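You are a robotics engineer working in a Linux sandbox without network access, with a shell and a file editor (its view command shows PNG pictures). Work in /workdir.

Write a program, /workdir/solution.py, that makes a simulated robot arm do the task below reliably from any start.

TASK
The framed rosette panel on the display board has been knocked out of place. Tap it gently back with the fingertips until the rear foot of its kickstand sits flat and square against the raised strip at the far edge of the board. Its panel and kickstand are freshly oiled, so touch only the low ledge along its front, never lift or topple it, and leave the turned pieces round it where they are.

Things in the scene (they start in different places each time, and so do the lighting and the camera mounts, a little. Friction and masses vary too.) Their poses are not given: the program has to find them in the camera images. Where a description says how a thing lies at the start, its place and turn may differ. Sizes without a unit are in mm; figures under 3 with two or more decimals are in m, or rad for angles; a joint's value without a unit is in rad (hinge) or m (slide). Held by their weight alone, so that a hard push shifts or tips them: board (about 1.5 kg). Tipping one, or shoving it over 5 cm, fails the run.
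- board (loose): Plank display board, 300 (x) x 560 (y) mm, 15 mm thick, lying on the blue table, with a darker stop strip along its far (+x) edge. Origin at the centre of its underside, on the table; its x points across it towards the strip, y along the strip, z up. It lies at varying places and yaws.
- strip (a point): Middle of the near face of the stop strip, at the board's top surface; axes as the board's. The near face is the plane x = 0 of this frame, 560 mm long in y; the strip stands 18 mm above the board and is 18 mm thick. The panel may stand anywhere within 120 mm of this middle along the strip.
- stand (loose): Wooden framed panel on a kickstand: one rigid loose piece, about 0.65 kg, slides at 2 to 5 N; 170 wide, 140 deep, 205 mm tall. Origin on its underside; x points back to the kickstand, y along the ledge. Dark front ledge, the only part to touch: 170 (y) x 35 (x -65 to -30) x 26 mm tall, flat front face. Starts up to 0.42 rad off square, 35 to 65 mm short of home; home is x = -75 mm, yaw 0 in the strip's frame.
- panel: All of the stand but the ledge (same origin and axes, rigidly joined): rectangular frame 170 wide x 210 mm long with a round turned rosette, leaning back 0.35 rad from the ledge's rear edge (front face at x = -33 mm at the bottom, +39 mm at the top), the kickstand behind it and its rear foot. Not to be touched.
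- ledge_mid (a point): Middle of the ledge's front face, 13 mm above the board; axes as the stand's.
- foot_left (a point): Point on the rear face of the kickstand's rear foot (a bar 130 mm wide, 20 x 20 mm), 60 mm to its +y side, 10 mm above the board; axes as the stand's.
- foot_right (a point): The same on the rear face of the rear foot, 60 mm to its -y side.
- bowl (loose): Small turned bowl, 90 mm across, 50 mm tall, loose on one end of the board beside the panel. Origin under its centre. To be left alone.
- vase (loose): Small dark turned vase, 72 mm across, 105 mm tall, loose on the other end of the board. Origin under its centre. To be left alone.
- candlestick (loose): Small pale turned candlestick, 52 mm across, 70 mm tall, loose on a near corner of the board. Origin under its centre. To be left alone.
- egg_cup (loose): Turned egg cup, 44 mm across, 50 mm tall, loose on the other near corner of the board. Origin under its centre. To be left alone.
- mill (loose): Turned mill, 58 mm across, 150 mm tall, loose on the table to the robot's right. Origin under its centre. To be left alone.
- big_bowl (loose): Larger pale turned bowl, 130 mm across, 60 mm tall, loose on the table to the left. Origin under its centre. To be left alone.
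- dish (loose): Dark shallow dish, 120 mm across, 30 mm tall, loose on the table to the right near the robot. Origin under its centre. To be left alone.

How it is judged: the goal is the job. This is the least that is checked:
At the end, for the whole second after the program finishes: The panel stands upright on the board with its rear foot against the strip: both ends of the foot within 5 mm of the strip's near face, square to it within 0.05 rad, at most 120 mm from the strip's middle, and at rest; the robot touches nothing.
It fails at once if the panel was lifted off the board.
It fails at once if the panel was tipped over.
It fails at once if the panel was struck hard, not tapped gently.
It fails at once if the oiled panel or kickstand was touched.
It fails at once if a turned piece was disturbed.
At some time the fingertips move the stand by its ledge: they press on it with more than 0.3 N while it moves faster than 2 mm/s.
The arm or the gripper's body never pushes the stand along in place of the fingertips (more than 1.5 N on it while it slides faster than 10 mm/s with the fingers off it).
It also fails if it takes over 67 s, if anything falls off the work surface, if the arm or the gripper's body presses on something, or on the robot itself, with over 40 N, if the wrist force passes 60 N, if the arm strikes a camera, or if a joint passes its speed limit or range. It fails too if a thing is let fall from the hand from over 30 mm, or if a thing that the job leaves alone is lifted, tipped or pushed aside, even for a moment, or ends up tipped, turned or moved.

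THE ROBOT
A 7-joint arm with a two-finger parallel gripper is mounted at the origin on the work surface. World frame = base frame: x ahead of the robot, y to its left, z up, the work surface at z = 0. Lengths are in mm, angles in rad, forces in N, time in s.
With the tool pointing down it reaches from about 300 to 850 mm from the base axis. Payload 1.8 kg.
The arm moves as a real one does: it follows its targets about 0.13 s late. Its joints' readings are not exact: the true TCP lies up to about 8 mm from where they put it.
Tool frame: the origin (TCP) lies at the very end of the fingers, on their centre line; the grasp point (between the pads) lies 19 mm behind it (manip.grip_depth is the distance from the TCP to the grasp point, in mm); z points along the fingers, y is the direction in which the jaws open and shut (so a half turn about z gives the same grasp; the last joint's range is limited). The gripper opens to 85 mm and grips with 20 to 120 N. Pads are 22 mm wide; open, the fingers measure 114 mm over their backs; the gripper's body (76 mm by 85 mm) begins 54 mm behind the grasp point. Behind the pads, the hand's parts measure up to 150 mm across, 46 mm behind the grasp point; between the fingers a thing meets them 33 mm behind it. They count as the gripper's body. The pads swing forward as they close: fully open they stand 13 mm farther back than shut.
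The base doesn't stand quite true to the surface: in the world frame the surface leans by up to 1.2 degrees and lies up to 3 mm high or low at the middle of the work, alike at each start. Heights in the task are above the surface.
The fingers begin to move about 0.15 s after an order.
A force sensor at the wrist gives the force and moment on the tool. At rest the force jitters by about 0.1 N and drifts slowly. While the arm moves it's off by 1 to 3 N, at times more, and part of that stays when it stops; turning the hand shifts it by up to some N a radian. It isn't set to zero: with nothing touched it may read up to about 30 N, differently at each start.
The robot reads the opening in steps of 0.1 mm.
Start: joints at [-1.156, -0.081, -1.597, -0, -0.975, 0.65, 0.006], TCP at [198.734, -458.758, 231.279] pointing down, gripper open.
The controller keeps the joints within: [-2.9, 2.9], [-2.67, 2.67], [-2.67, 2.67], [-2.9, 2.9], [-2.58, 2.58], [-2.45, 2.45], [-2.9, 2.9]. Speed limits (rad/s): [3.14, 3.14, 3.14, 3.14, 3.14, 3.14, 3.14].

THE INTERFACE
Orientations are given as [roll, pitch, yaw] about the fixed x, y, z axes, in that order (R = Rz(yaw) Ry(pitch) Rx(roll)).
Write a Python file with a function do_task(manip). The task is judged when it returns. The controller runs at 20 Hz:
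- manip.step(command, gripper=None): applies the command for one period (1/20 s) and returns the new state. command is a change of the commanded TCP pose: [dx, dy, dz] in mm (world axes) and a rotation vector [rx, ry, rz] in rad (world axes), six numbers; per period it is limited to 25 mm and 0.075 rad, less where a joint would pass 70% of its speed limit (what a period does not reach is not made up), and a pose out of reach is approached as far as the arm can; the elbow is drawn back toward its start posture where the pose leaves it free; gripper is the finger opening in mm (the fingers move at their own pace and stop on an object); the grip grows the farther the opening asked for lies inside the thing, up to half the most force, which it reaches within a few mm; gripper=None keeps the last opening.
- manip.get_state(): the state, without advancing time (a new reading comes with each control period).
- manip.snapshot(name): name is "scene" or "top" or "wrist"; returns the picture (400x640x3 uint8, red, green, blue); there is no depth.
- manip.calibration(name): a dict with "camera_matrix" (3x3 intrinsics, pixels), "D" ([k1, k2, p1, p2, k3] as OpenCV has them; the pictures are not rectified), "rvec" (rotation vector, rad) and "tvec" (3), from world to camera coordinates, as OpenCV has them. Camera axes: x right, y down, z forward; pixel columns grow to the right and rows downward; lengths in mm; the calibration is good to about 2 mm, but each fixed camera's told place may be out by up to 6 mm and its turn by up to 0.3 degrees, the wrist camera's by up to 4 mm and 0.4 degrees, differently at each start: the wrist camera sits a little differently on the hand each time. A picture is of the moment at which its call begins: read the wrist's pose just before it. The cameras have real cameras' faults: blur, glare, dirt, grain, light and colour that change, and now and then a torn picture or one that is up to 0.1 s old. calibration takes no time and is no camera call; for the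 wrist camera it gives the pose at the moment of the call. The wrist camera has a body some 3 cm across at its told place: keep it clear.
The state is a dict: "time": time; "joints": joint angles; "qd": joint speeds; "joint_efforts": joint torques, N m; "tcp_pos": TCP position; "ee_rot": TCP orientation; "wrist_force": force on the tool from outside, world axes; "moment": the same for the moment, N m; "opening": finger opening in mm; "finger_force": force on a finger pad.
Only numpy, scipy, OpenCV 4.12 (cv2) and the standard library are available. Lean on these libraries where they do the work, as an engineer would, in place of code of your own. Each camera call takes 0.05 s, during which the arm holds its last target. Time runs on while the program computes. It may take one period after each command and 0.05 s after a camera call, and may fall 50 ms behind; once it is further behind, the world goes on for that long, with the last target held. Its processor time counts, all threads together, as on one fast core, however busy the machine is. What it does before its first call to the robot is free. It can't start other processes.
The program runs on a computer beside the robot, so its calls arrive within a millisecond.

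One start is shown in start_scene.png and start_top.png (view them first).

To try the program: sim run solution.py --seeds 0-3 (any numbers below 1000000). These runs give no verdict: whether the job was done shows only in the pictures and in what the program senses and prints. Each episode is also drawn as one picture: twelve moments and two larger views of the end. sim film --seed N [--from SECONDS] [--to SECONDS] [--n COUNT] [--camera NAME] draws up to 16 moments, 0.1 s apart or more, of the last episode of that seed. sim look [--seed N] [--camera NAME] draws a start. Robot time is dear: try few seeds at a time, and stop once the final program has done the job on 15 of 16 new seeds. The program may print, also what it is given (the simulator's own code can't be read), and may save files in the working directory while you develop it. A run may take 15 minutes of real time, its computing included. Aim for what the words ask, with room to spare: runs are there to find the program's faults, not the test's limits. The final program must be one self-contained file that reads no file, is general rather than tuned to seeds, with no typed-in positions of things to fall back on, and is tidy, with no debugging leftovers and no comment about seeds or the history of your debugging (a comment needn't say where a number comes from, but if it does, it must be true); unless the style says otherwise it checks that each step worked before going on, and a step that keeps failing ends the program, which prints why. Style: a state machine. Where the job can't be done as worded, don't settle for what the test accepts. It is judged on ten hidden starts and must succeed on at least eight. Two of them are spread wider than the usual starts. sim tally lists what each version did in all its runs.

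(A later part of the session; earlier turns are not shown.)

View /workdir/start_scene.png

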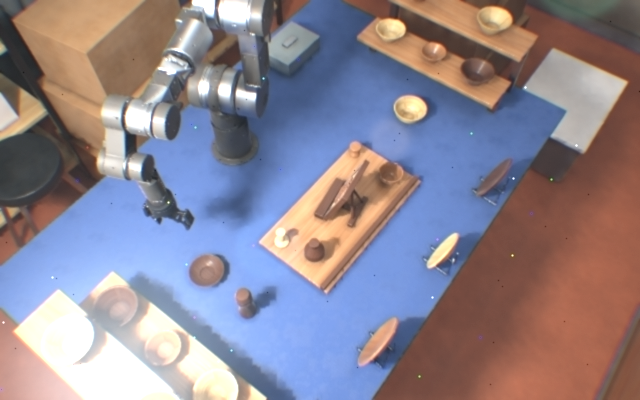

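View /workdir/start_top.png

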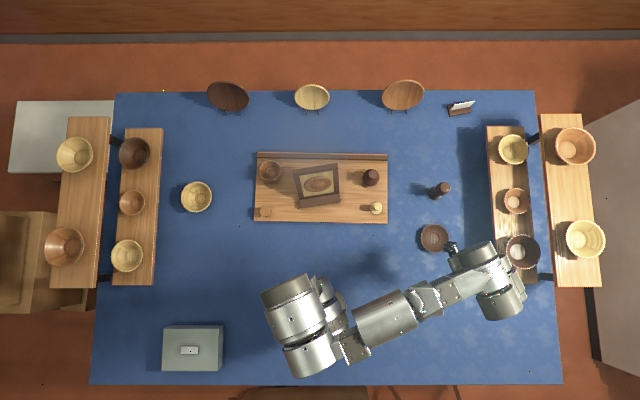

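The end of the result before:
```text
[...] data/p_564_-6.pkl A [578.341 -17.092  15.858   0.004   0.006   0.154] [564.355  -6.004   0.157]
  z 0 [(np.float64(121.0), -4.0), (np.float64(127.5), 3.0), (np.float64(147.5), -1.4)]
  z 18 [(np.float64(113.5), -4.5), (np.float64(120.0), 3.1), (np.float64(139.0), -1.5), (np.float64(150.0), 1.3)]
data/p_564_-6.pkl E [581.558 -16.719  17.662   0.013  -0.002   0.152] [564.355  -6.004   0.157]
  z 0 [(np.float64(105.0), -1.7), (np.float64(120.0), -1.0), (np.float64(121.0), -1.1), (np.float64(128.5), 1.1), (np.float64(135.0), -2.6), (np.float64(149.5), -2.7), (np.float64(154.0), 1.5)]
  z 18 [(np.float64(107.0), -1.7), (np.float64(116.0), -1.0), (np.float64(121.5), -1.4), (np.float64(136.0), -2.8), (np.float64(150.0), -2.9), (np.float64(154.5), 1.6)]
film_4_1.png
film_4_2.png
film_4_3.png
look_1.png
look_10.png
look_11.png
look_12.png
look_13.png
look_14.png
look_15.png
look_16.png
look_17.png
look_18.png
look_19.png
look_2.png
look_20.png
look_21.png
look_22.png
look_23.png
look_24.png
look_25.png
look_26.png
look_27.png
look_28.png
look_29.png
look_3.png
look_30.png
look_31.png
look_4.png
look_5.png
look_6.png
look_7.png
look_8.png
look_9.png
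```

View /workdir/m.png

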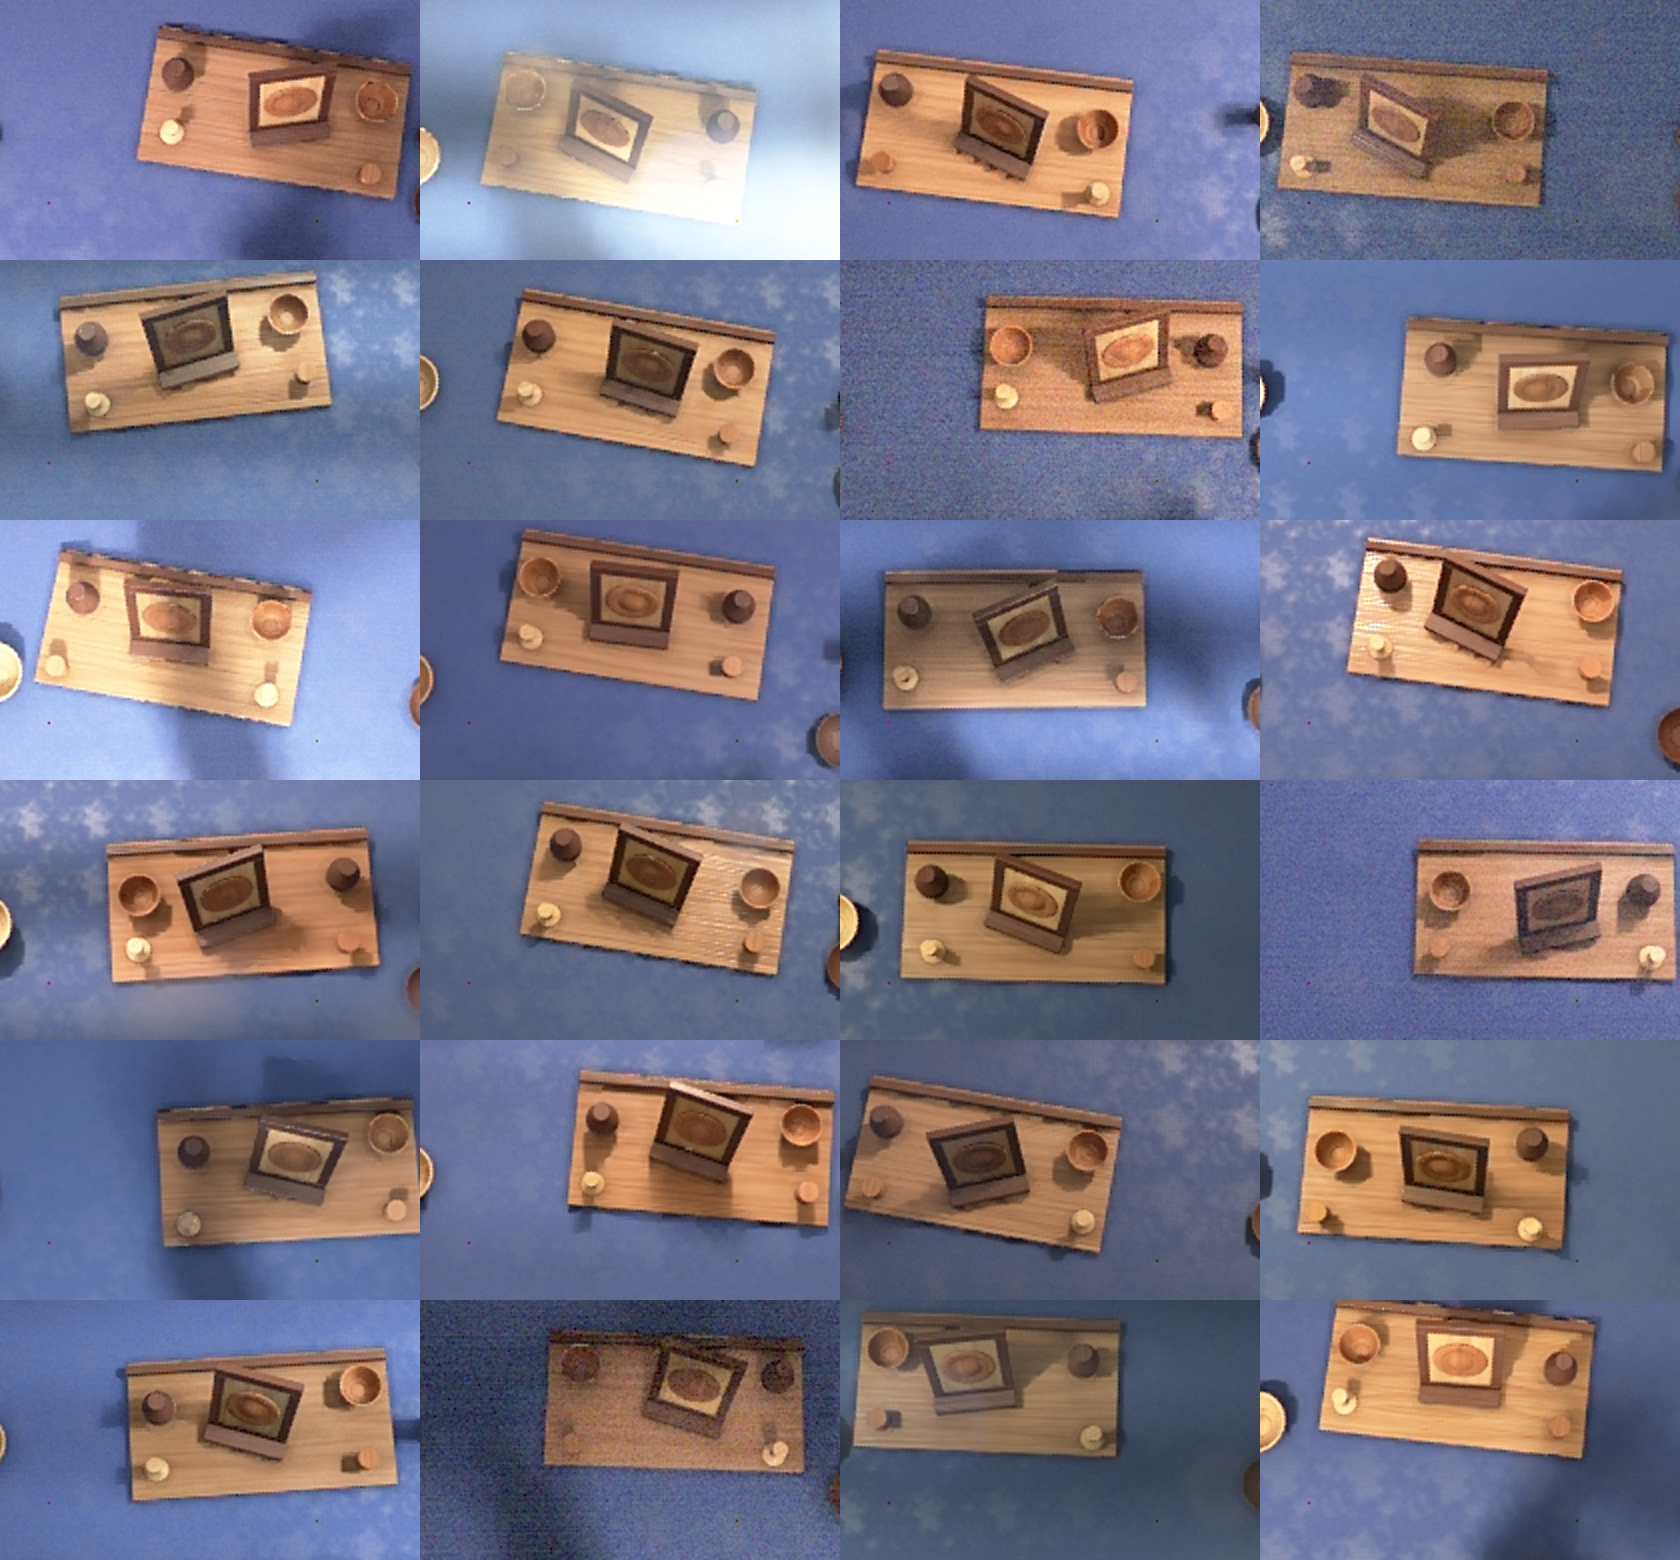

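```bash
cd /workdir; cat > solution.py <<'E'
"""Tap the framed panel back until its rear foot sits square against the strip.

The fixed cameras find the board; the wrist camera then measures the board and the
stand by fitting their edges.  The open hand, held square to the strip and leaning
away from the panel, taps the ledge in short force-guarded strokes with a look after
each: one fingertip on the lagging end turns the stand, both together carry it home.

Lengths are in mm.  A frame is a 4x4 matrix.  A stand pose is (x, y, z, yaw) in the
strip's frame.
"""
import cv2
import numpy as np
from scipy.optimize import least_squares
from scipy.spatial.transform import Rotation

PERIOD = 0.05

# Board, in the strip's frame.
BOARD_NEAR, BOARD_FAR, BOARD_HALF, BOARD_THICK = -270.0, 30.0, 280.0, 15.0
BOARD_MID = (BOARD_NEAR + BOARD_FAR) / 2

# Stand, in its own frame.
LEDGE_FRONT, LEDGE_BACK, LEDGE_TOP, STAND_HALF = -65.0, -30.0, 26.0, 85.0
FOOT_BACK, FOOT_HALF = 75.0, 65.0
PANEL_FOOT = np.array([-33.0, 0.0, 7.7])
PANEL_UP = np.array([np.sin(0.35), 0.0, np.cos(0.35)])
PANEL_BACK = np.array([np.cos(0.35), 0.0, -np.sin(0.35)])
PANEL_LENGTH = 210.0
FIELD_HALF, FIELD_LOW, FIELD_HIGH, FIELD_DEPTH = 63.0, 22.0, 188.0, 6.0   # pale field in the frame
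GYRATION = 90.0                 # radius of gyration of the friction under the stand

# Hand.
TIP = np.array([11.0, 0.0, -13.0])   # midway between the open pads' leading edges, tool frame
TIP_HALF = 49.0                 # from there to a pad's outer corner
TILT = 0.3                      # keeps the wrist camera back from the panel
TAP_HEIGHT = 15.0
HOVER_HEIGHT = 60.0
SURVEY_PLACE = (-190.0, 0.0, 300.0)
TRAVEL_Z = 320.0

# Taps.
STANDOFF = 9.0
TAP_DEPTH = 10.0
TAP_SPEED, SEAT_SPEED = 20.0, 8.0
TURN_REACH = 76.0               # how far along the ledge a turning tap lands
FORCE_LIMIT = 8.0
SQUARE = 0.025
SEATED = 2.0
LAST_TAP_TIME = 57.0


class StepFailed(Exception):
    """A step did not work; the message says why."""


# ---------------------------------------------------------------- geometry

def frame(position, angles=(0.0, 0.0, 0.0)):
    matrix = np.eye(4)
    matrix[:3, :3] = Rotation.from_euler("xyz", angles).as_matrix()
    matrix[:3, 3] = position
    return matrix


def stand_frame(pose):
    return frame(pose[:3], (0.0, 0.0, pose[3]))


def apply(matrix, points):
    return np.asarray(points) @ matrix[:3, :3].T + matrix[:3, 3]


def foot_gaps(pose):
    """Distances from the two ends of the rear foot to the strip."""
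    ends = [[FOOT_BACK, FOOT_HALF, 0.0], [FOOT_BACK, -FOOT_HALF, 0.0]]
    return -apply(stand_frame(pose), ends)[:, 0]


def hand_at(strip, tip):
    """Tool frame that puts the fingertips at `tip` (strip frame), square to the strip."""
    return strip @ frame(tip, (np.pi, -TILT, 0.0)) @ frame(-TIP)


def sample_edges(edges):
    """(start, end, normal, count) per edge -> points, their normals and edge numbers."""
    points, normals, labels = [], [], []
    for label, (start, end, normal, count) in enumerate(edges):
        points.append(np.linspace(start, end, count + 2)[1:-1])
        normals.append(np.tile(normal, (count, 1)))
        labels.append(np.full(count, label))
    return np.vstack(points), np.vstack(normals), np.concatenate(labels)


def board_edges():
    """Outline of the board's top, normals from the table towards the wood."""
    near, far, half = BOARD_NEAR, BOARD_FAR, BOARD_HALF
    return sample_edges([
        ((near, -half, 0), (near, half, 0), (1, 0, 0), 60),
        ((far, -half, 0), (far, half, 0), (-1, 0, 0), 60),
        ((near, half, 0), (-10, half, 0), (0, -1, 0), 40),
        ((near, -half, 0), (-10, -half, 0), (0, 1, 0), 40)])


def stand_edges(eye, density=1.0):
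    """The stand's edges as seen from `eye` (stand frame), normals from dark to pale wood."""
    def on_panel(y, up, depth=0.0):
        return PANEL_FOOT + (0.0, y, 0.0) + up * PANEL_UP + depth * PANEL_BACK

    def edge(start, end, normal, count):
        return start, end, normal, int(count * density)

    z = 0.0 if eye[0] < LEDGE_FRONT else LEDGE_TOP
    edges = [edge((LEDGE_FRONT, -STAND_HALF, z), (LEDGE_FRONT, STAND_HALF, z), (-1, 0, 0), 50),
             edge(on_panel(-FIELD_HALF, FIELD_LOW, FIELD_DEPTH),
                  on_panel(FIELD_HALF, FIELD_LOW, FIELD_DEPTH), (1, 0, 0), 24)]
    for side in (-1, 1):
        y = side * STAND_HALF
        z = 0.0 if side * eye[1] > STAND_HALF else LEDGE_TOP
        depth = FIELD_DEPTH if side * eye[1] < FIELD_HALF else 0.0
        edges += [
            edge((LEDGE_FRONT, y, z), (LEDGE_BACK, y, z), (0, side, 0), 14),
            edge(on_panel(y, 22.0), on_panel(y, 170.0), (0, side, 0), 30),
            edge(on_panel(side * FIELD_HALF, FIELD_LOW, depth),
                 on_panel(side * FIELD_HALF, FIELD_HIGH, depth), (0, -side, 0), 24)]
    return sample_edges(edges)


# ---------------------------------------------------------------- vision

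class View:
    """The median of a few pictures from a camera at rest, with lens distortion removed."""

    def __init__(self, manip, name, count=3):
        calibration = manip.calibration(name)
        image = np.median([manip.snapshot(name) for _ in range(count)], axis=0)
        self.matrix = np.asarray(calibration["camera_matrix"], float)
        image = cv2.undistort(image.astype(np.float32), self.matrix, np.asarray(calibration["D"]))
        self.from_world = frame(np.ravel(calibration["tvec"]))
        self.from_world[:3, :3] = Rotation.from_rotvec(np.ravel(calibration["rvec"])).as_matrix()
        self.eye = np.linalg.inv(self.from_world)[:3, 3]
        # Colour ratios change little with shadow: wood is redder than the table,
        # and the board is yellower than the stand.
        red, green, blue = cv2.split(np.log(cv2.GaussianBlur(image, (0, 0), 1.0) + 10.0))
        self.redness = red - blue
        self.yellowness = green - blue
        self.last_row = image.shape[0] - 4

    def project(self, points):
        rays = apply(self.from_world, points) @ self.matrix.T
        return rays[..., :2] / rays[..., 2:]

    def shows(self, pixels):
        return ((pixels > 4).all(-1) & (pixels[..., 1] < self.last_row)
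                & (pixels[..., 0] < self.redness.shape[1] - 4))


def read(channel, pixels):
    return cv2.remap(channel, pixels.astype(np.float32), None, cv2.INTER_LINEAR,
                     borderMode=cv2.BORDER_REPLICATE)


def search_edges(view, channel, base, edges, xs, ys, yaws, reach, cap):
    """The (x, y, yaw) in frame `base` at which the edges show the most contrast."""
    points, normals, _ = edges
    shifts = np.stack(np.meshgrid(xs, ys, [0.0]), -1).reshape(-1, 3)
    world_shifts = (shifts @ base[:3, :3].T)[:, None]
    best_score, best = -np.inf, None
    for yaw in yaws:
        turned = base @ frame((0.0, 0.0, 0.0), (0.0, 0.0, yaw))
        ahead, behind = (view.project(apply(turned, points + step * normals) + world_shifts)
                         for step in (reach, -reach))
        contrast = np.clip(read(channel, ahead) - read(channel, behind), -cap, cap)
        scores = (contrast * view.shows(ahead)).mean(1)
        if scores.max() > best_score:
            best_score, best = scores.max(), (*shifts[scores.argmax(), :2], yaw)
    return best, best_score / cap


def fit_edges(view, channel, place, guess, edges, windows):
    """Refine the parameters of `place` until the edges lie on the picture's.

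    Returns them with the share of each edge's visible points that agree with the fit.
    """
    points, normals, labels = edges
    values = np.array(guess, float)
    for window in windows:
        pixels = view.project(apply(place(values), points))
        across = view.project(apply(place(values), points + normals)) - pixels
        along = np.gradient(pixels, axis=0)
        for label in np.unique(labels):
            along[labels == label] = np.subtract(*pixels[labels == label][[-1, 0]])
        square = along[:, ::-1] * (1, -1)
        across = square * np.sign((square * across).sum(1, keepdims=True))
        across /= np.linalg.norm(across, axis=1, keepdims=True) + 1e-9
        steps = np.arange(-window, window + 0.1, 0.25)
        lines = pixels[:, None] + steps[:, None] * across[:, None]
        rise = read(channel, lines + across[:, None]) - read(channel, lines - across[:, None])
        found = pixels + steps[rise.argmax(1), None] * across
        seen = view.shows(pixels)
        used = seen & (rise.max(1) > 0.015)
        if used.sum() < 30:
            raise StepFailed("too few edges in the picture")

        def misses(trial):
            return ((view.project(apply(place(trial), points)) - found) * across).sum(1)

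        values = least_squares(lambda trial: misses(trial)[used], values, loss="cauchy",
                               f_scale=window / 5, x_scale="jac", max_nfev=12).x
    agrees = used & (np.abs(misses(values)) < 2.0)
    return values, np.bincount(labels, agrees) / np.maximum(np.bincount(labels, seen), 1)


def search_board(view):
    """Rough strip frame from a fixed camera, searched for over the arm's reach."""
    points, normals, labels = (part[::4] for part in board_edges())
    edges = points - (BOARD_MID, 0.0, 0.0), normals, labels
    (x, y, yaw), score = search_edges(
        view, view.redness, frame((0.0, 0.0, BOARD_THICK)), edges, np.arange(380, 780, 10),
        np.arange(-300, 301, 10), np.arange(-0.6, 0.61, 0.04), reach=12.0, cap=0.2)
    return frame((x, y, BOARD_THICK), (0.0, 0.0, yaw)) @ frame((-BOARD_MID, 0.0, 0.0)), score


def measure_board(view, rough):
    """Strip frame from a wrist picture of the whole board."""
    edges = board_edges()
    shifts = np.arange(-36, 37, 4)
    (x, y, yaw), _ = search_edges(view, view.redness, rough, [part[::2] for part in edges], shifts,
                                  shifts, np.arange(-0.08, 0.081, 0.02), reach=6.0, cap=0.3)
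    values, agreement = fit_edges(view, view.redness, lambda v: rough @ frame(v[:3], v[3:]),
                                  (x, y, 0.0, 0.0, 0.0, yaw), edges, (10, 5, 3))
    print("board", agreement.round(2), values.round(3))
    if agreement.min() < 0.3 or abs(values[2]) > 20 or np.abs(values[3:5]).max() > 0.06:
        raise StepFailed("the board's outline does not fit the wrist picture")
    return rough @ frame(values[:3], values[3:])


def measure_stand(view, strip, centre, span, step):
    """Stand pose, searched for within `span` = (x, y, yaw) either side of `centre`."""
    def edges_at(pose, density):
        return stand_edges(apply(np.linalg.inv(strip @ stand_frame(pose)), view.eye), density)

    xs, ys, yaws = (middle + np.arange(-half, half + pitch / 2, pitch) for middle, half, pitch
                    in zip(np.take(centre, (0, 1, 3)), span, (step, step, step / 80)))
    (x, y, yaw), score = search_edges(view, view.yellowness, strip @ frame((0.0, 0.0, centre[2])),
                                  edges_at(centre, 0.3), xs, ys, yaws, reach=step, cap=0.08)
    pose = (x, y, centre[2], yaw)
    pose, agreement = fit_edges(view, view.yellowness, lambda v: strip @ stand_frame(v), pose,
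                                edges_at(pose, 1.0), (8, 5, 3))
    print("stand", round(score, 2), agreement.round(2), pose.round(3))
    if agreement[:2].max() < 0.5 or agreement.mean() < 0.4 or abs(pose[2]) > 15:
        raise StepFailed("the stand's edges do not fit the wrist picture")
    return pose
E
cat > off.py <<'E'
import pickle,glob,time,numpy as np,cv2
import solution as S
np.set_printoptions(precision=3,suppress=True,linewidth=150)
class M:
    def __init__(s,D): s.D=D;s.i=0
    def calibration(s,n): return s.D[0][3]
    def snapshot(s,n): s.i+=1; return s.D[s.i%len(s.D)][4]
def draw(v,im,T,e):
    im=cv2.resize(cv2.undistort(im[4],v.matrix,im[3]['D'])[...,::-1],None,fx=1.5,fy=1.5)
    for u in v.project(S.apply(T,e[0])): cv2.circle(im,tuple(int(round(a)) for a in (u+.5)*1.5-.5),1,(0,255,0),-1)
    return im
rows=[]
for f in sorted(glob.glob('data/p_*')):
    b,D=pickle.load(open(f,'rb'))
    G=lambda t,n:[d for d in D if d[0]==t and d[1]==n]
    for n in ('scene','top'):
        t=time.time();r,sc=S.search_board(S.View(M(G('start',n)),n));print(n,r[:3,3],sc,time.time()-t)
    v=S.View(M(G('A','wrist')),'wrist');t=time.time();st=S.measure_board(v,r)
    p=S.measure_stand(v,st,(-120,0,0,0),(56,120,.65),4);print(time.time()-t)
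    row=[]
    for tag in 'ABCD':
        v=S.View(M(G(tag,'wrist')),'wrist');v.last_row=260;t=time.time()
        p=S.measure_stand(v,st,p,(12,12,.1),2)
        T=st@S.stand_frame(p);eye=S.apply(np.linalg.inv(T),v.eye)
        if tag in 'AD':row.append(draw(v,G(tag,'wrist')[0],T,S.stand_edges(eye)))
        ys=np.arange(50,75,.25)
        P=lambda y,u,d:S.PANEL_FOOT+(0,y,0)+u*S.PANEL_UP+d*S.PANEL_BACK
        out=[]
        for sd in(-1,1):
            pr=S.read(v.yellowness,v.project(S.apply(T,[[P(sd*y,u,0) for y in ys] for u in range(30,45)]))).mean(0);out.append(ys[np.gradient(pr).argmin()])
        us=np.arange(15,50,.25);pr=S.read(v.yellowness,v.project(S.apply(T,[[P(y,u,0) for u in us] for y in range(-50,50,3)]))).mean(0);out.append(us[np.gradient(pr).argmax()])
        us=np.arange(170,205,.25);pr=S.read(v.yellowness,v.project(S.apply(T,[[P(y,u,0) for u in us] for y in range(-50,50,3)]))).mean(0);out.append(us[np.gradient(pr).argmin()])
        print('    ',tag,eye,np.array(out),time.time()-t)
    rows.append(np.hstack(row))
cv2.imwrite('m.png',np.vstack(rows))
E
python3 off.py
```

View /workdir/m.png

```text
scene [670.   0.  15.] 1.0 0.33031582832336426
top [670.   0.  15.] 1.0 0.3038005828857422
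board [0.78 1.   1.   0.78] [ 5.671  8.141  6.159  0.008 -0.001  0.019]
stand 0.77 [0.98 0.42 0.5  0.63 0.54 0.93 1.   0.12] [-136.786   -1.512   -9.647   -0.273]
0.2727625370025635
stand 0.58 [0.98 0.38 0.71 0.6  0.54 0.93 1.   0.17] [-136.735   -1.615   -8.96    -0.273]
     A [-30.987 -19.297 450.116] [ 62.25  64.    28.5  199.75] 0.06578516960144043
stand 0.55 [0.6  0.21 1.   0.83 0.64 1.   0.96 0.35] [-134.811   -2.96    -4.233   -0.267]
     B [-105.943  -38.016  337.689] [ 68.25  64.5   24.25 204.75] 0.061495065689086914
stand 0.47 [0.72 0.42 1.   0.73 1.   1.   1.   0.4 ] [-135.703   -2.58    -2.716   -0.267]
     C [-115.399  -42.64   233.619] [ 65.5   62.75  24.75 202.5 ] 0.062328338623046875
stand 0.37 [0.44 0.62 1.   1.   1.   0.86 0.   0.  ] [-136.514   -1.745   -1.521   -0.246]
     D [-114.628  -41.153  189.51 ] [ 65.    60.75  26.5  202.  ] 0.06328487396240234
scene [658.467 -59.118  15.   ] 1.0 0.3103654384613037
top [677.608 -63.84   15.   ] 1.0 0.307999849319458
board [0.83 0.85 0.7  0.88] [-3.457  2.528  1.143  0.002  0.004  0.039]
stand 0.81 [0.94 0.79 0.14 0.9  0.33 0.71 0.83 0.  ] [-124.266   14.113   -6.484   -0.373]
0.2961435317993164
stand 0.62 [0.94 0.75 0.14 0.9  0.46 0.43 0.83 0.04] [-124.249   13.957   -6.788   -0.371]
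     A [-32.932 -37.969 451.849] [ 64.25  62.75  31.   197.75] 0.06714534759521484
stand 0.65 [1.   0.   0.07 1.   1.   1.   0.95 0.  ] [-122.914   14.128    1.695   -0.366]
     B [-104.272  -64.93   335.42 ] [ 63.25  62.5   24.75 198.5 ] 0.060945749282836914
stand 0.53 [1.   0.08 0.   0.93 1.   1.   1.   0.  ] [-123.075   14.96     1.583   -0.367]
     C [-113.484  -70.284  233.361] [ 63.75  62.    23.5  204.75] 0.06012988090515137
stand 0.46 [0.96 0.   0.   0.78 1.   1.   0.   0.  ] [-123.427   15.727    0.341   -0.372]
     D [-111.81   -71.107  191.271] [ 63.25  50.25  24.75 181.  ] 0.06322097778320312
scene [699.137  -5.635  15.   ] 1.0 0.31124353408813477
top [678.467   9.118  15.   ] 1.0 0.2944159507751465
board [0.9  1.   1.   0.88] [16.188 -9.666  1.63  -0.002  0.005 -0.006]
stand 1.0 [1. 0. 1. 1. 0. 1. 1. 0.] [-130.624   -6.388   -3.682   -0.08 ]
0.25922417640686035
stand 0.86 [1. 0. 1. 1. 0. 1. 1. 0.] [-130.668   -6.362   -3.929   -0.08 ]
     A [-49.844  -0.921 448.54 ] [ 64.5  65.   25.5 195.5] 0.05773806571960449
stand 0.8 [1.   0.   0.93 0.89 0.16 1.   0.88 0.  ] [-130.649   -6.088   -0.089   -0.078]
     B [-124.25    -6.233  336.094] [ 64.5   64.5   24.5  198.75] 0.0535428524017334
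stand 0.59 [0.86 0.04 1.   1.   0.67 1.   1.   0.  ] [-129.862   -5.652   -1.488   -0.079]
     C [-135.597   -7.677  236.011] [ 64.   63.5  24.  197.5] 0.0546262264251709
stand 0.5 [1.   0.12 1.   1.   0.   0.93 1.   0.  ] [-129.574   -4.829   -1.393   -0.08 ]
     D [-135.085   -8.634  191.852] [ 64.    61.25  23.75 187.5 ] 0.0572361946105957
```

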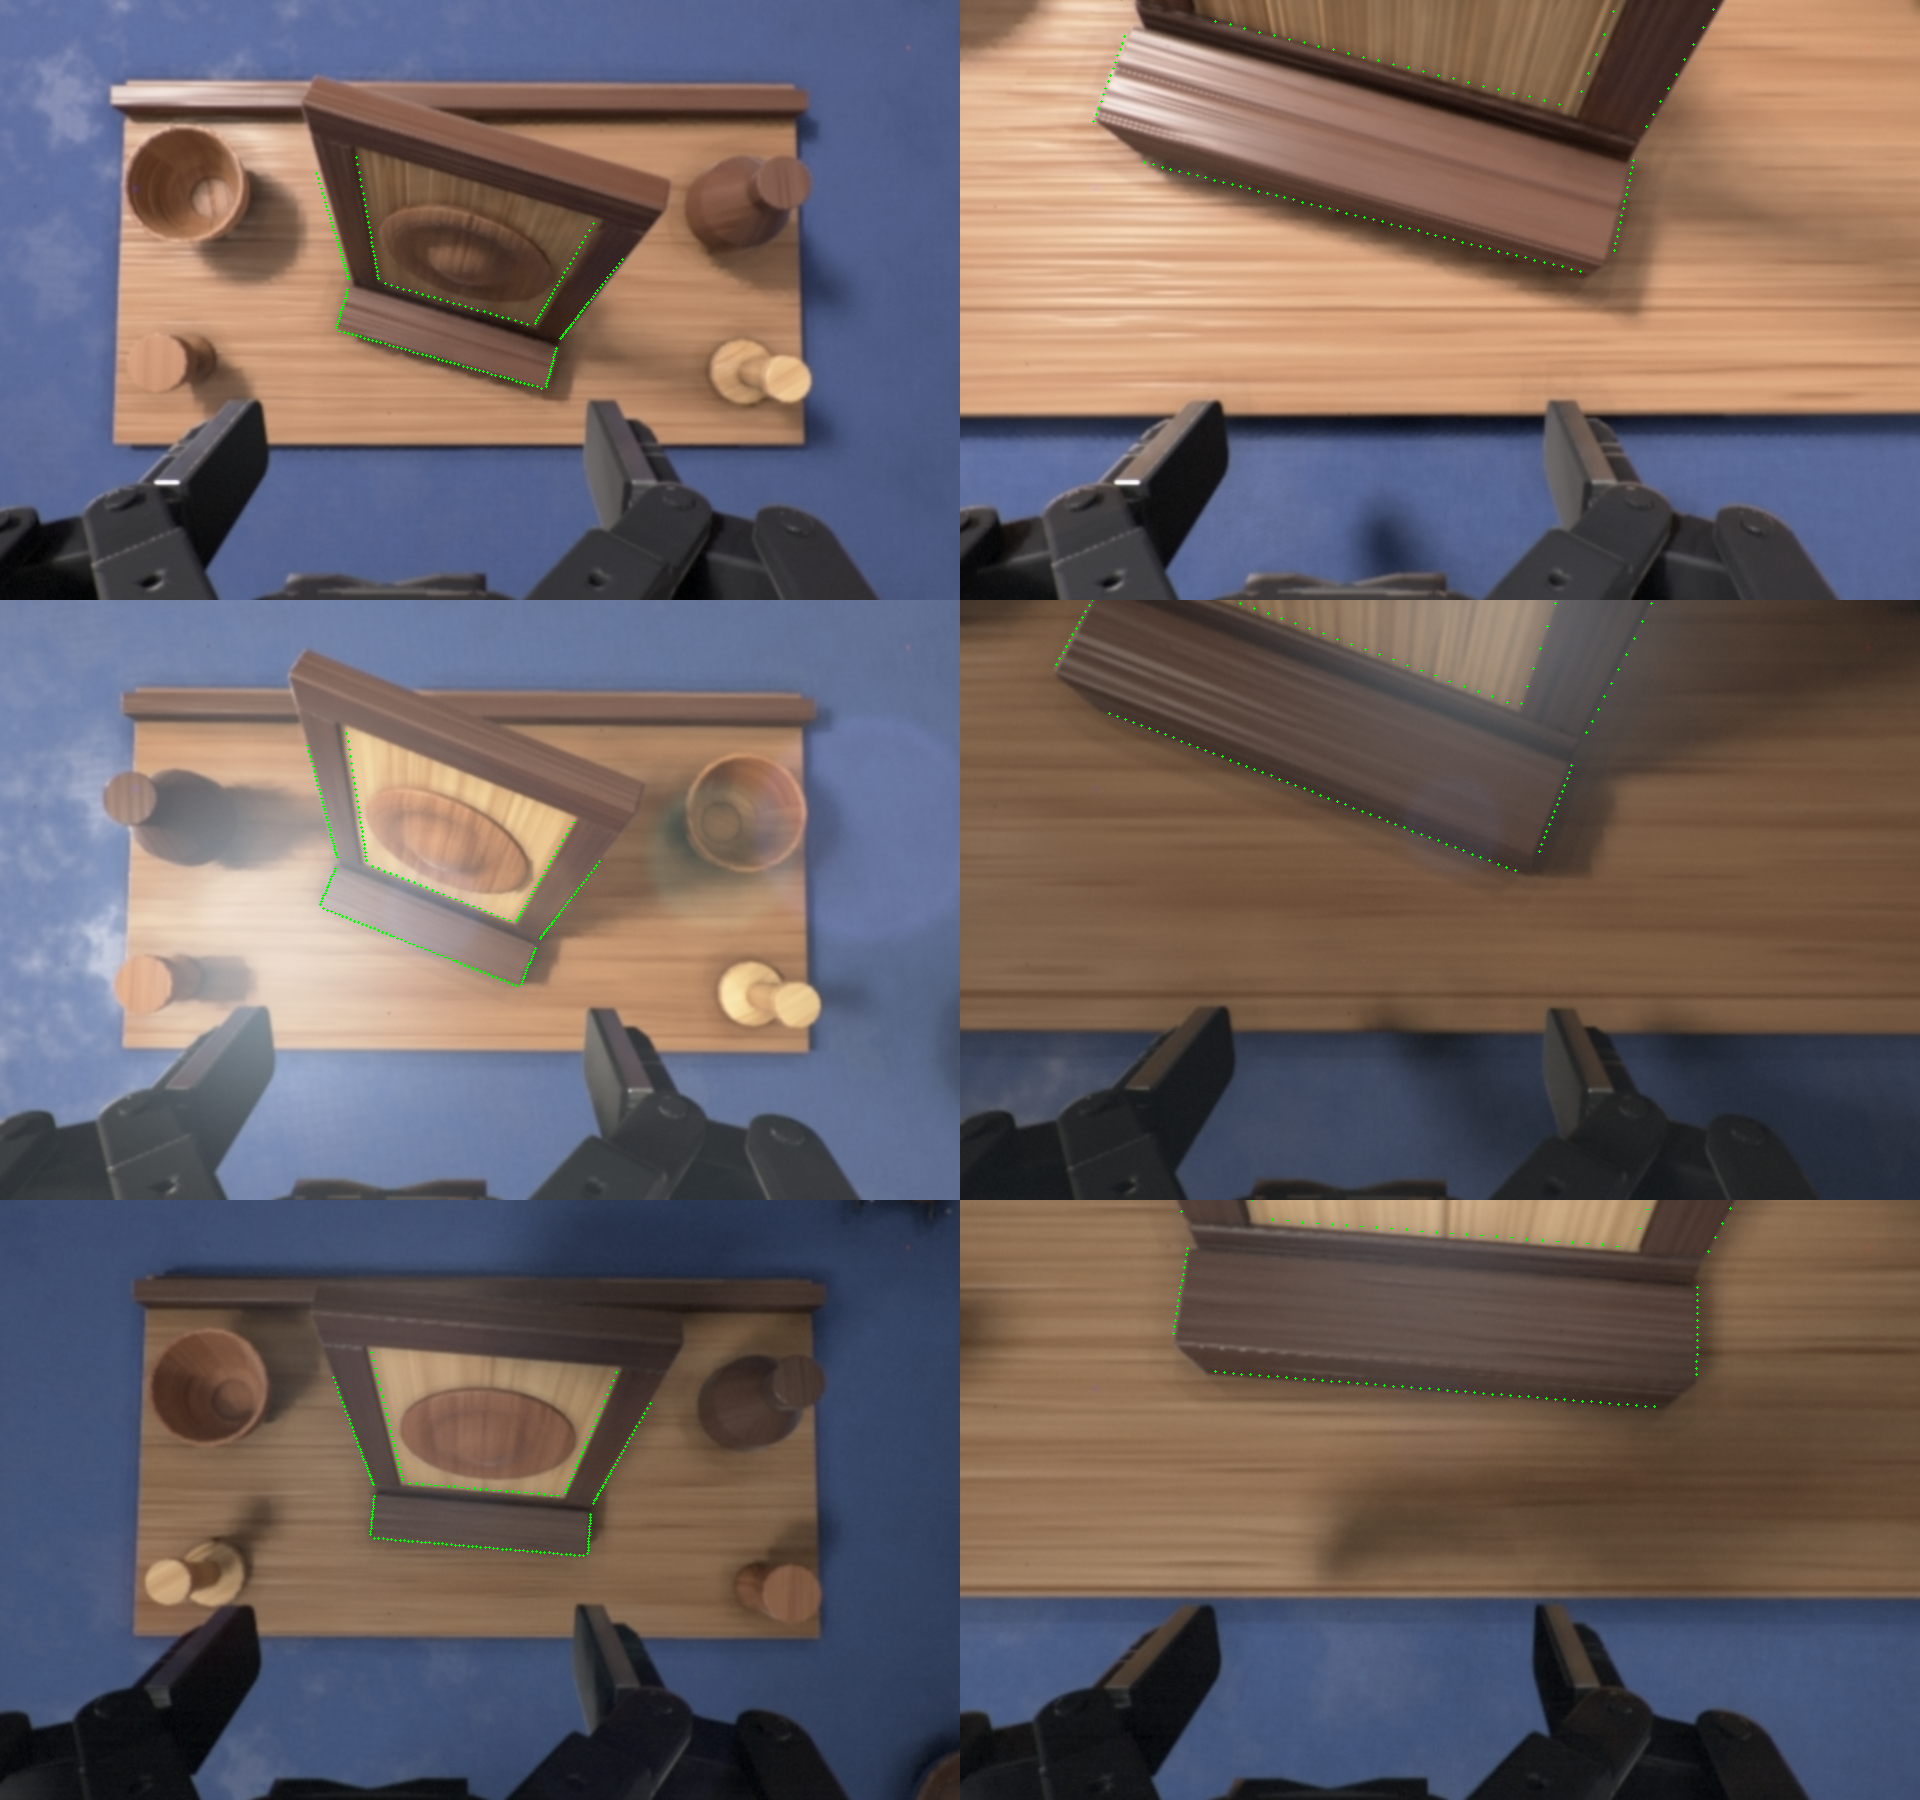

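```bash
cd /workdir; python3 - <<'E'
s=open('solution.py').read()
old=s[s.index("        # Colour ratios change"):s.index("        self.last_row")]
s=s.replace(old,'''        red, green, blue = cv2.split(cv2.GaussianBlur(image, (0, 0), 1.0) + 10.0)
        self.redness = Colour(red, blue)         # wood is redder than the table
        self.yellowness = Colour(green, blue)    # the board is yellower than the stand
        self.last_column = image.shape[1] - 4
''')
s=s.replace('''class View:''','''class Colour:
    """How far one colour exceeds another.

    The ratio hardly changes with shadow, so it tells which edge is the real one;
    the difference stays linear under blur, so it tells exactly where that edge is.
    """

    def __init__(self, more, less):
        self.ratio = np.log(more / less)
        self.difference = (more - less) / cv2.blur(more, (61, 61))


class View:''')
s=s.replace("self.redness.shape[1] - 4","self.last_column")
s=s.replace("def search_edges(view, channel,","def search_edges(view, colour,").replace("np.clip(read(channel, ahead) - read(channel, behind), -cap, cap)","np.clip(read(colour.ratio, ahead) - read(colour.ratio, behind), -cap, cap)")
s=s.replace("def fit_edges(view, channel, place, guess, edges, windows):","def fit_edges(view, colour, place, guess, edges):")
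s=s.replace("    for window in windows:\n","    for channel, window in ((colour.ratio, 9), (colour.ratio, 5),\n                            (colour.difference, 3), (colour.difference, 3)):\n")
s=s.replace("edges, (10, 5, 3))","edges)").replace("edges_at(pose, 1.0), (8, 5, 3))","edges_at(pose, 1.0))")
open('solution.py','w').write(s)
E
cat > cal.py <<'E'
exec(open('off.py').read().split('rows=[]')[0])
from scipy.optimize import least_squares
P=lambda y,u,d:S.PANEL_FOOT+(0,y,0)+u*S.PANEL_UP+d*S.PANEL_BACK
for f in sorted(glob.glob('data/p_*')):
    b,D=pickle.load(open(f,'rb'))
    G=lambda t,n:[d for d in D if d[0]==t and d[1]==n]
    r,sc=S.search_board(S.View(M(G('start','top')),'top'))
    v=S.View(M(G('A','wrist')),'wrist');st=S.measure_board(v,r)
    p=S.measure_stand(v,st,(-120,0,0,0),(56,120,.65),4)
    for tag in 'ABCD':
        v=S.View(M(G(tag,'wrist')),'wrist');v.last_row=260
        p=S.measure_stand(v,st,p,(12,12,.1),2)
        T=st@S.stand_frame(p);eye=S.apply(np.linalg.inv(T),v.eye)
        e=S.stand_edges(eye);k=np.isin(e[2],(0,2,3,5,6));e=(e[0][k],e[1][k],np.unique(e[2][k],return_inverse=True)[1])
        p,a=S.fit_edges(v,v.yellowness,lambda q:st@S.stand_frame(q),p,e);T=st@S.stand_frame(p)
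        out=[]
        for d in (0,6):
          ys=np.arange(55,72,.25);F=v.yellowness.difference
          for sd in(-1,1):
            pr=S.read(F,v.project(S.apply(T,[[P(sd*y,u,d) for y in ys] for u in range(30,50)]))).mean(0);out.append(ys[np.gradient(pr).argmin()])
          us=np.arange(5,50,.25);pr=S.read(F,v.project(S.apply(T,[[P(y,u,d) for u in us] for y in range(-50,50,3)]))).mean(0);out.append(us[np.gradient(pr).argmax()])
        print('>>',tag,p,a.round(1),eye.round(),np.array(out))
E
python3 cal.py | grep -v ^stand
```

```text
board [0.78 1.   1.   0.78] [6.235 8.613 4.153 0.006 0.    0.019]
>> A [-143.059    0.153  -21.594   -0.326] [1. 0. 1. 1. 1.] [-29. -21. 453.] [63.75 62.   49.75 65.5  63.5  36.25]
Traceback (most recent call last):
  File "/workdir/cal.py", line 12, in <module>
    p=S.measure_stand(v,st,p,(12,12,.1),2)
  File "/workdir/solution.py", line 263, in measure_stand
    raise StepFailed("the stand's edges do not fit the wrist picture")
solution.StepFailed: the stand's edges do not fit the wrist picture
```

```bash
cd /workdir; cat > v.py <<'E'
exec(open('off.py').read().split('rows=[]')[0])
rows=[]
for f in sorted(glob.glob('data/p_*')):
    b,D=pickle.load(open(f,'rb'))
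    for tag in 'AD':
        im=np.median([d[4] for d in D if d[0]==tag and d[1]=='wrist'],0).astype('f4')
        im=cv2.resize(im[30:280,150:490],(544,400)) if tag=='A' else cv2.resize(im[:300,50:530],(544,340))
        r,g,bl=cv2.split(cv2.GaussianBlur(im,(0,0),1.)+10)
        ch=[np.log(g/bl),np.log(g/bl)+.25*np.log(g),g-bl]
        rows.append(np.hstack([np.clip((c-np.percentile(c,8))/(np.percentile(c,97)-np.percentile(c,8))*200+40,0,255) for c in ch]))
cv2.imwrite('m.png',np.vstack(rows).astype('u1'))
E
python3 v.py
```

View /workdir/m.png

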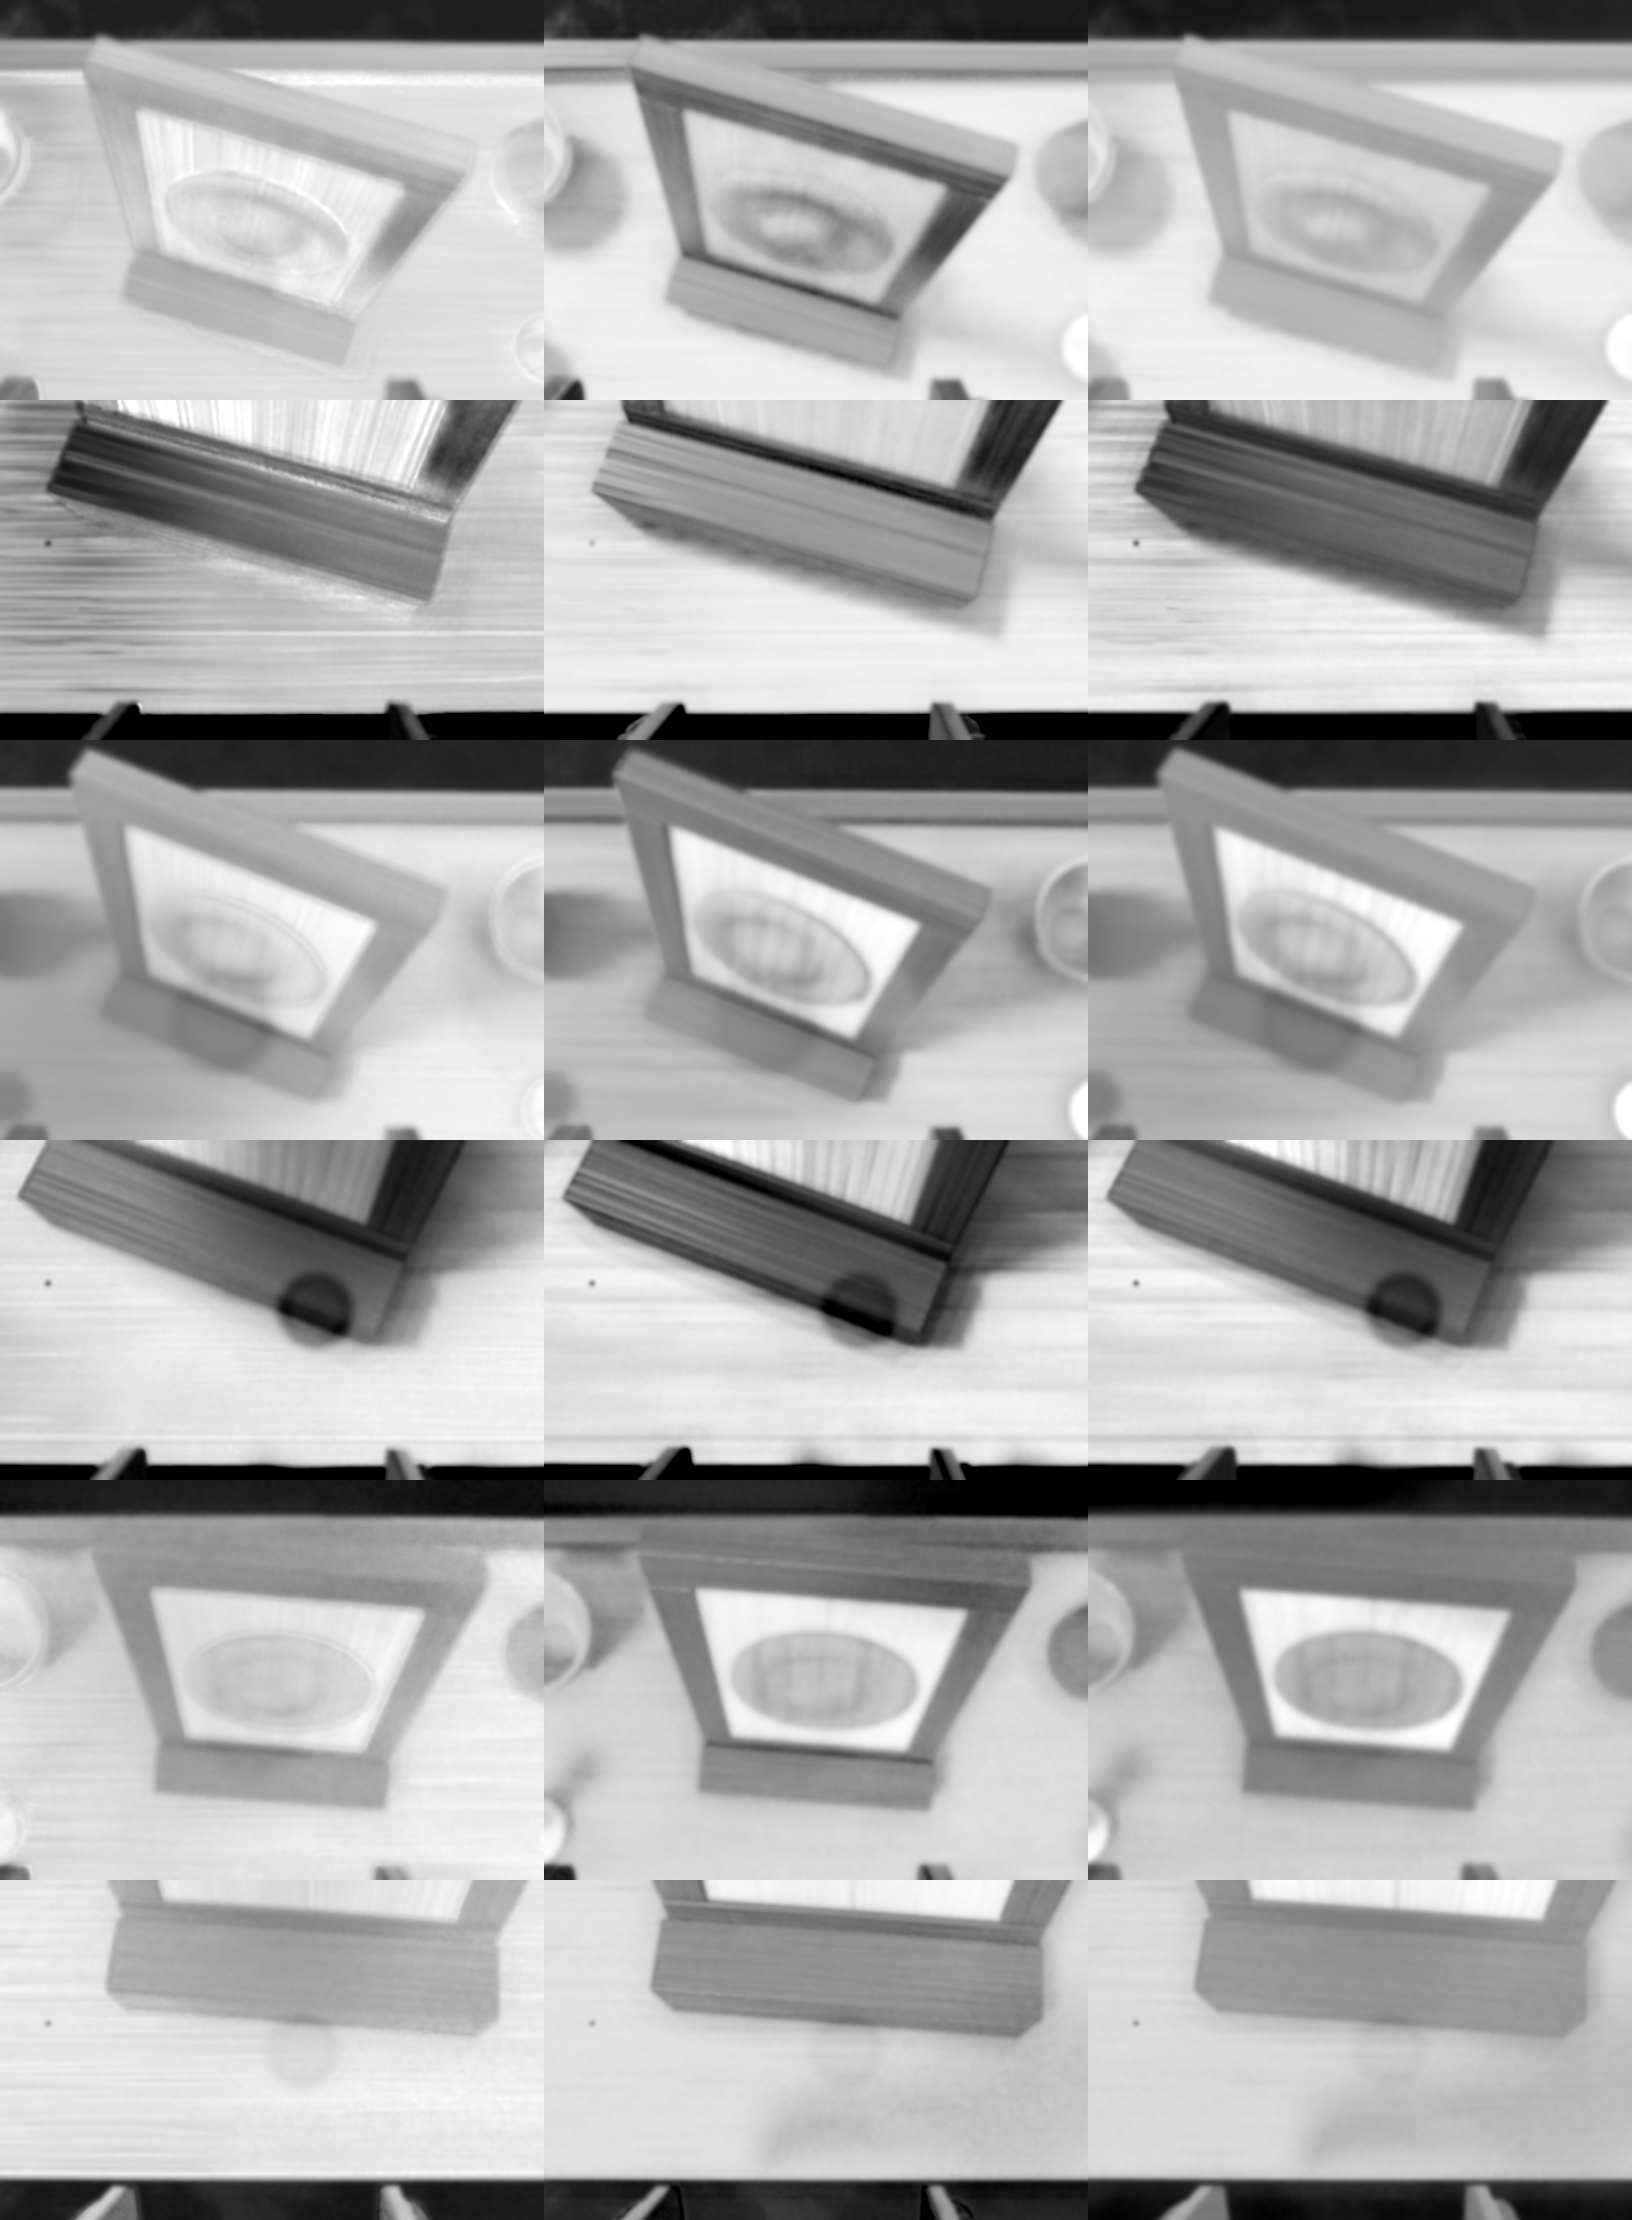

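```bash
cd /workdir; python3 - <<'E'
s=open('solution.py').read()
s=s.replace('''    def __init__(self, more, less):
        self.ratio = np.log(more / less)''','''    def __init__(self, more, less, brightness=0.0):
        self.ratio = np.log(more / less) + brightness * np.log(more)''')
s=s.replace('''Colour(red, blue)         # wood''','''Colour(red, blue)              # wood''').replace("Colour(green, blue)    # the board is yellower than","Colour(green, blue, 0.2)    # the board is yellower and paler than")
s=s.replace("reach=step, cap=0.08","reach=step, cap=0.15")
open('solution.py','w').write(s)
s=open('cal.py').read()
s=s.replace("        print('>>'","          us=np.arange(175,205,.25);pr=S.read(F,v.project(S.apply(T,[[P(y,u,d) for u in us] for y in range(-50,50,3)]))).mean(0);out.append(us[np.gradient(pr).argmin()])\n        print('>>'")
open('cal.py','w').write(s)
E
python3 cal.py | grep -v ^stand
```

```text
board [0.78 1.   1.   0.78] [6.235 8.613 4.153 0.006 0.    0.019]
>> A [-142.815    0.147  -21.408   -0.328] [0.7 0.  0.9 1.  1. ] [-29. -21. 454.] [ 63.75  60.75  49.5  204.75  65.5   64.    36.75 204.5 ]
>> B [-142.81    -2.336  -20.219   -0.284] [1. 0. 1. 0. 1.] [-97. -43. 345.] [ 64.    62.25  47.5  183.5   64.25  66.    38.75 179.25]
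Traceback (most recent call last):
  File "/workdir/cal.py", line 12, in <module>
    p=S.measure_stand(v,st,p,(12,12,.1),2)
  File "/workdir/solution.py", line 263, in measure_stand
    raise StepFailed("the stand's edges do not fit the wrist picture")
solution.StepFailed: the stand's edges do not fit the wrist picture
```

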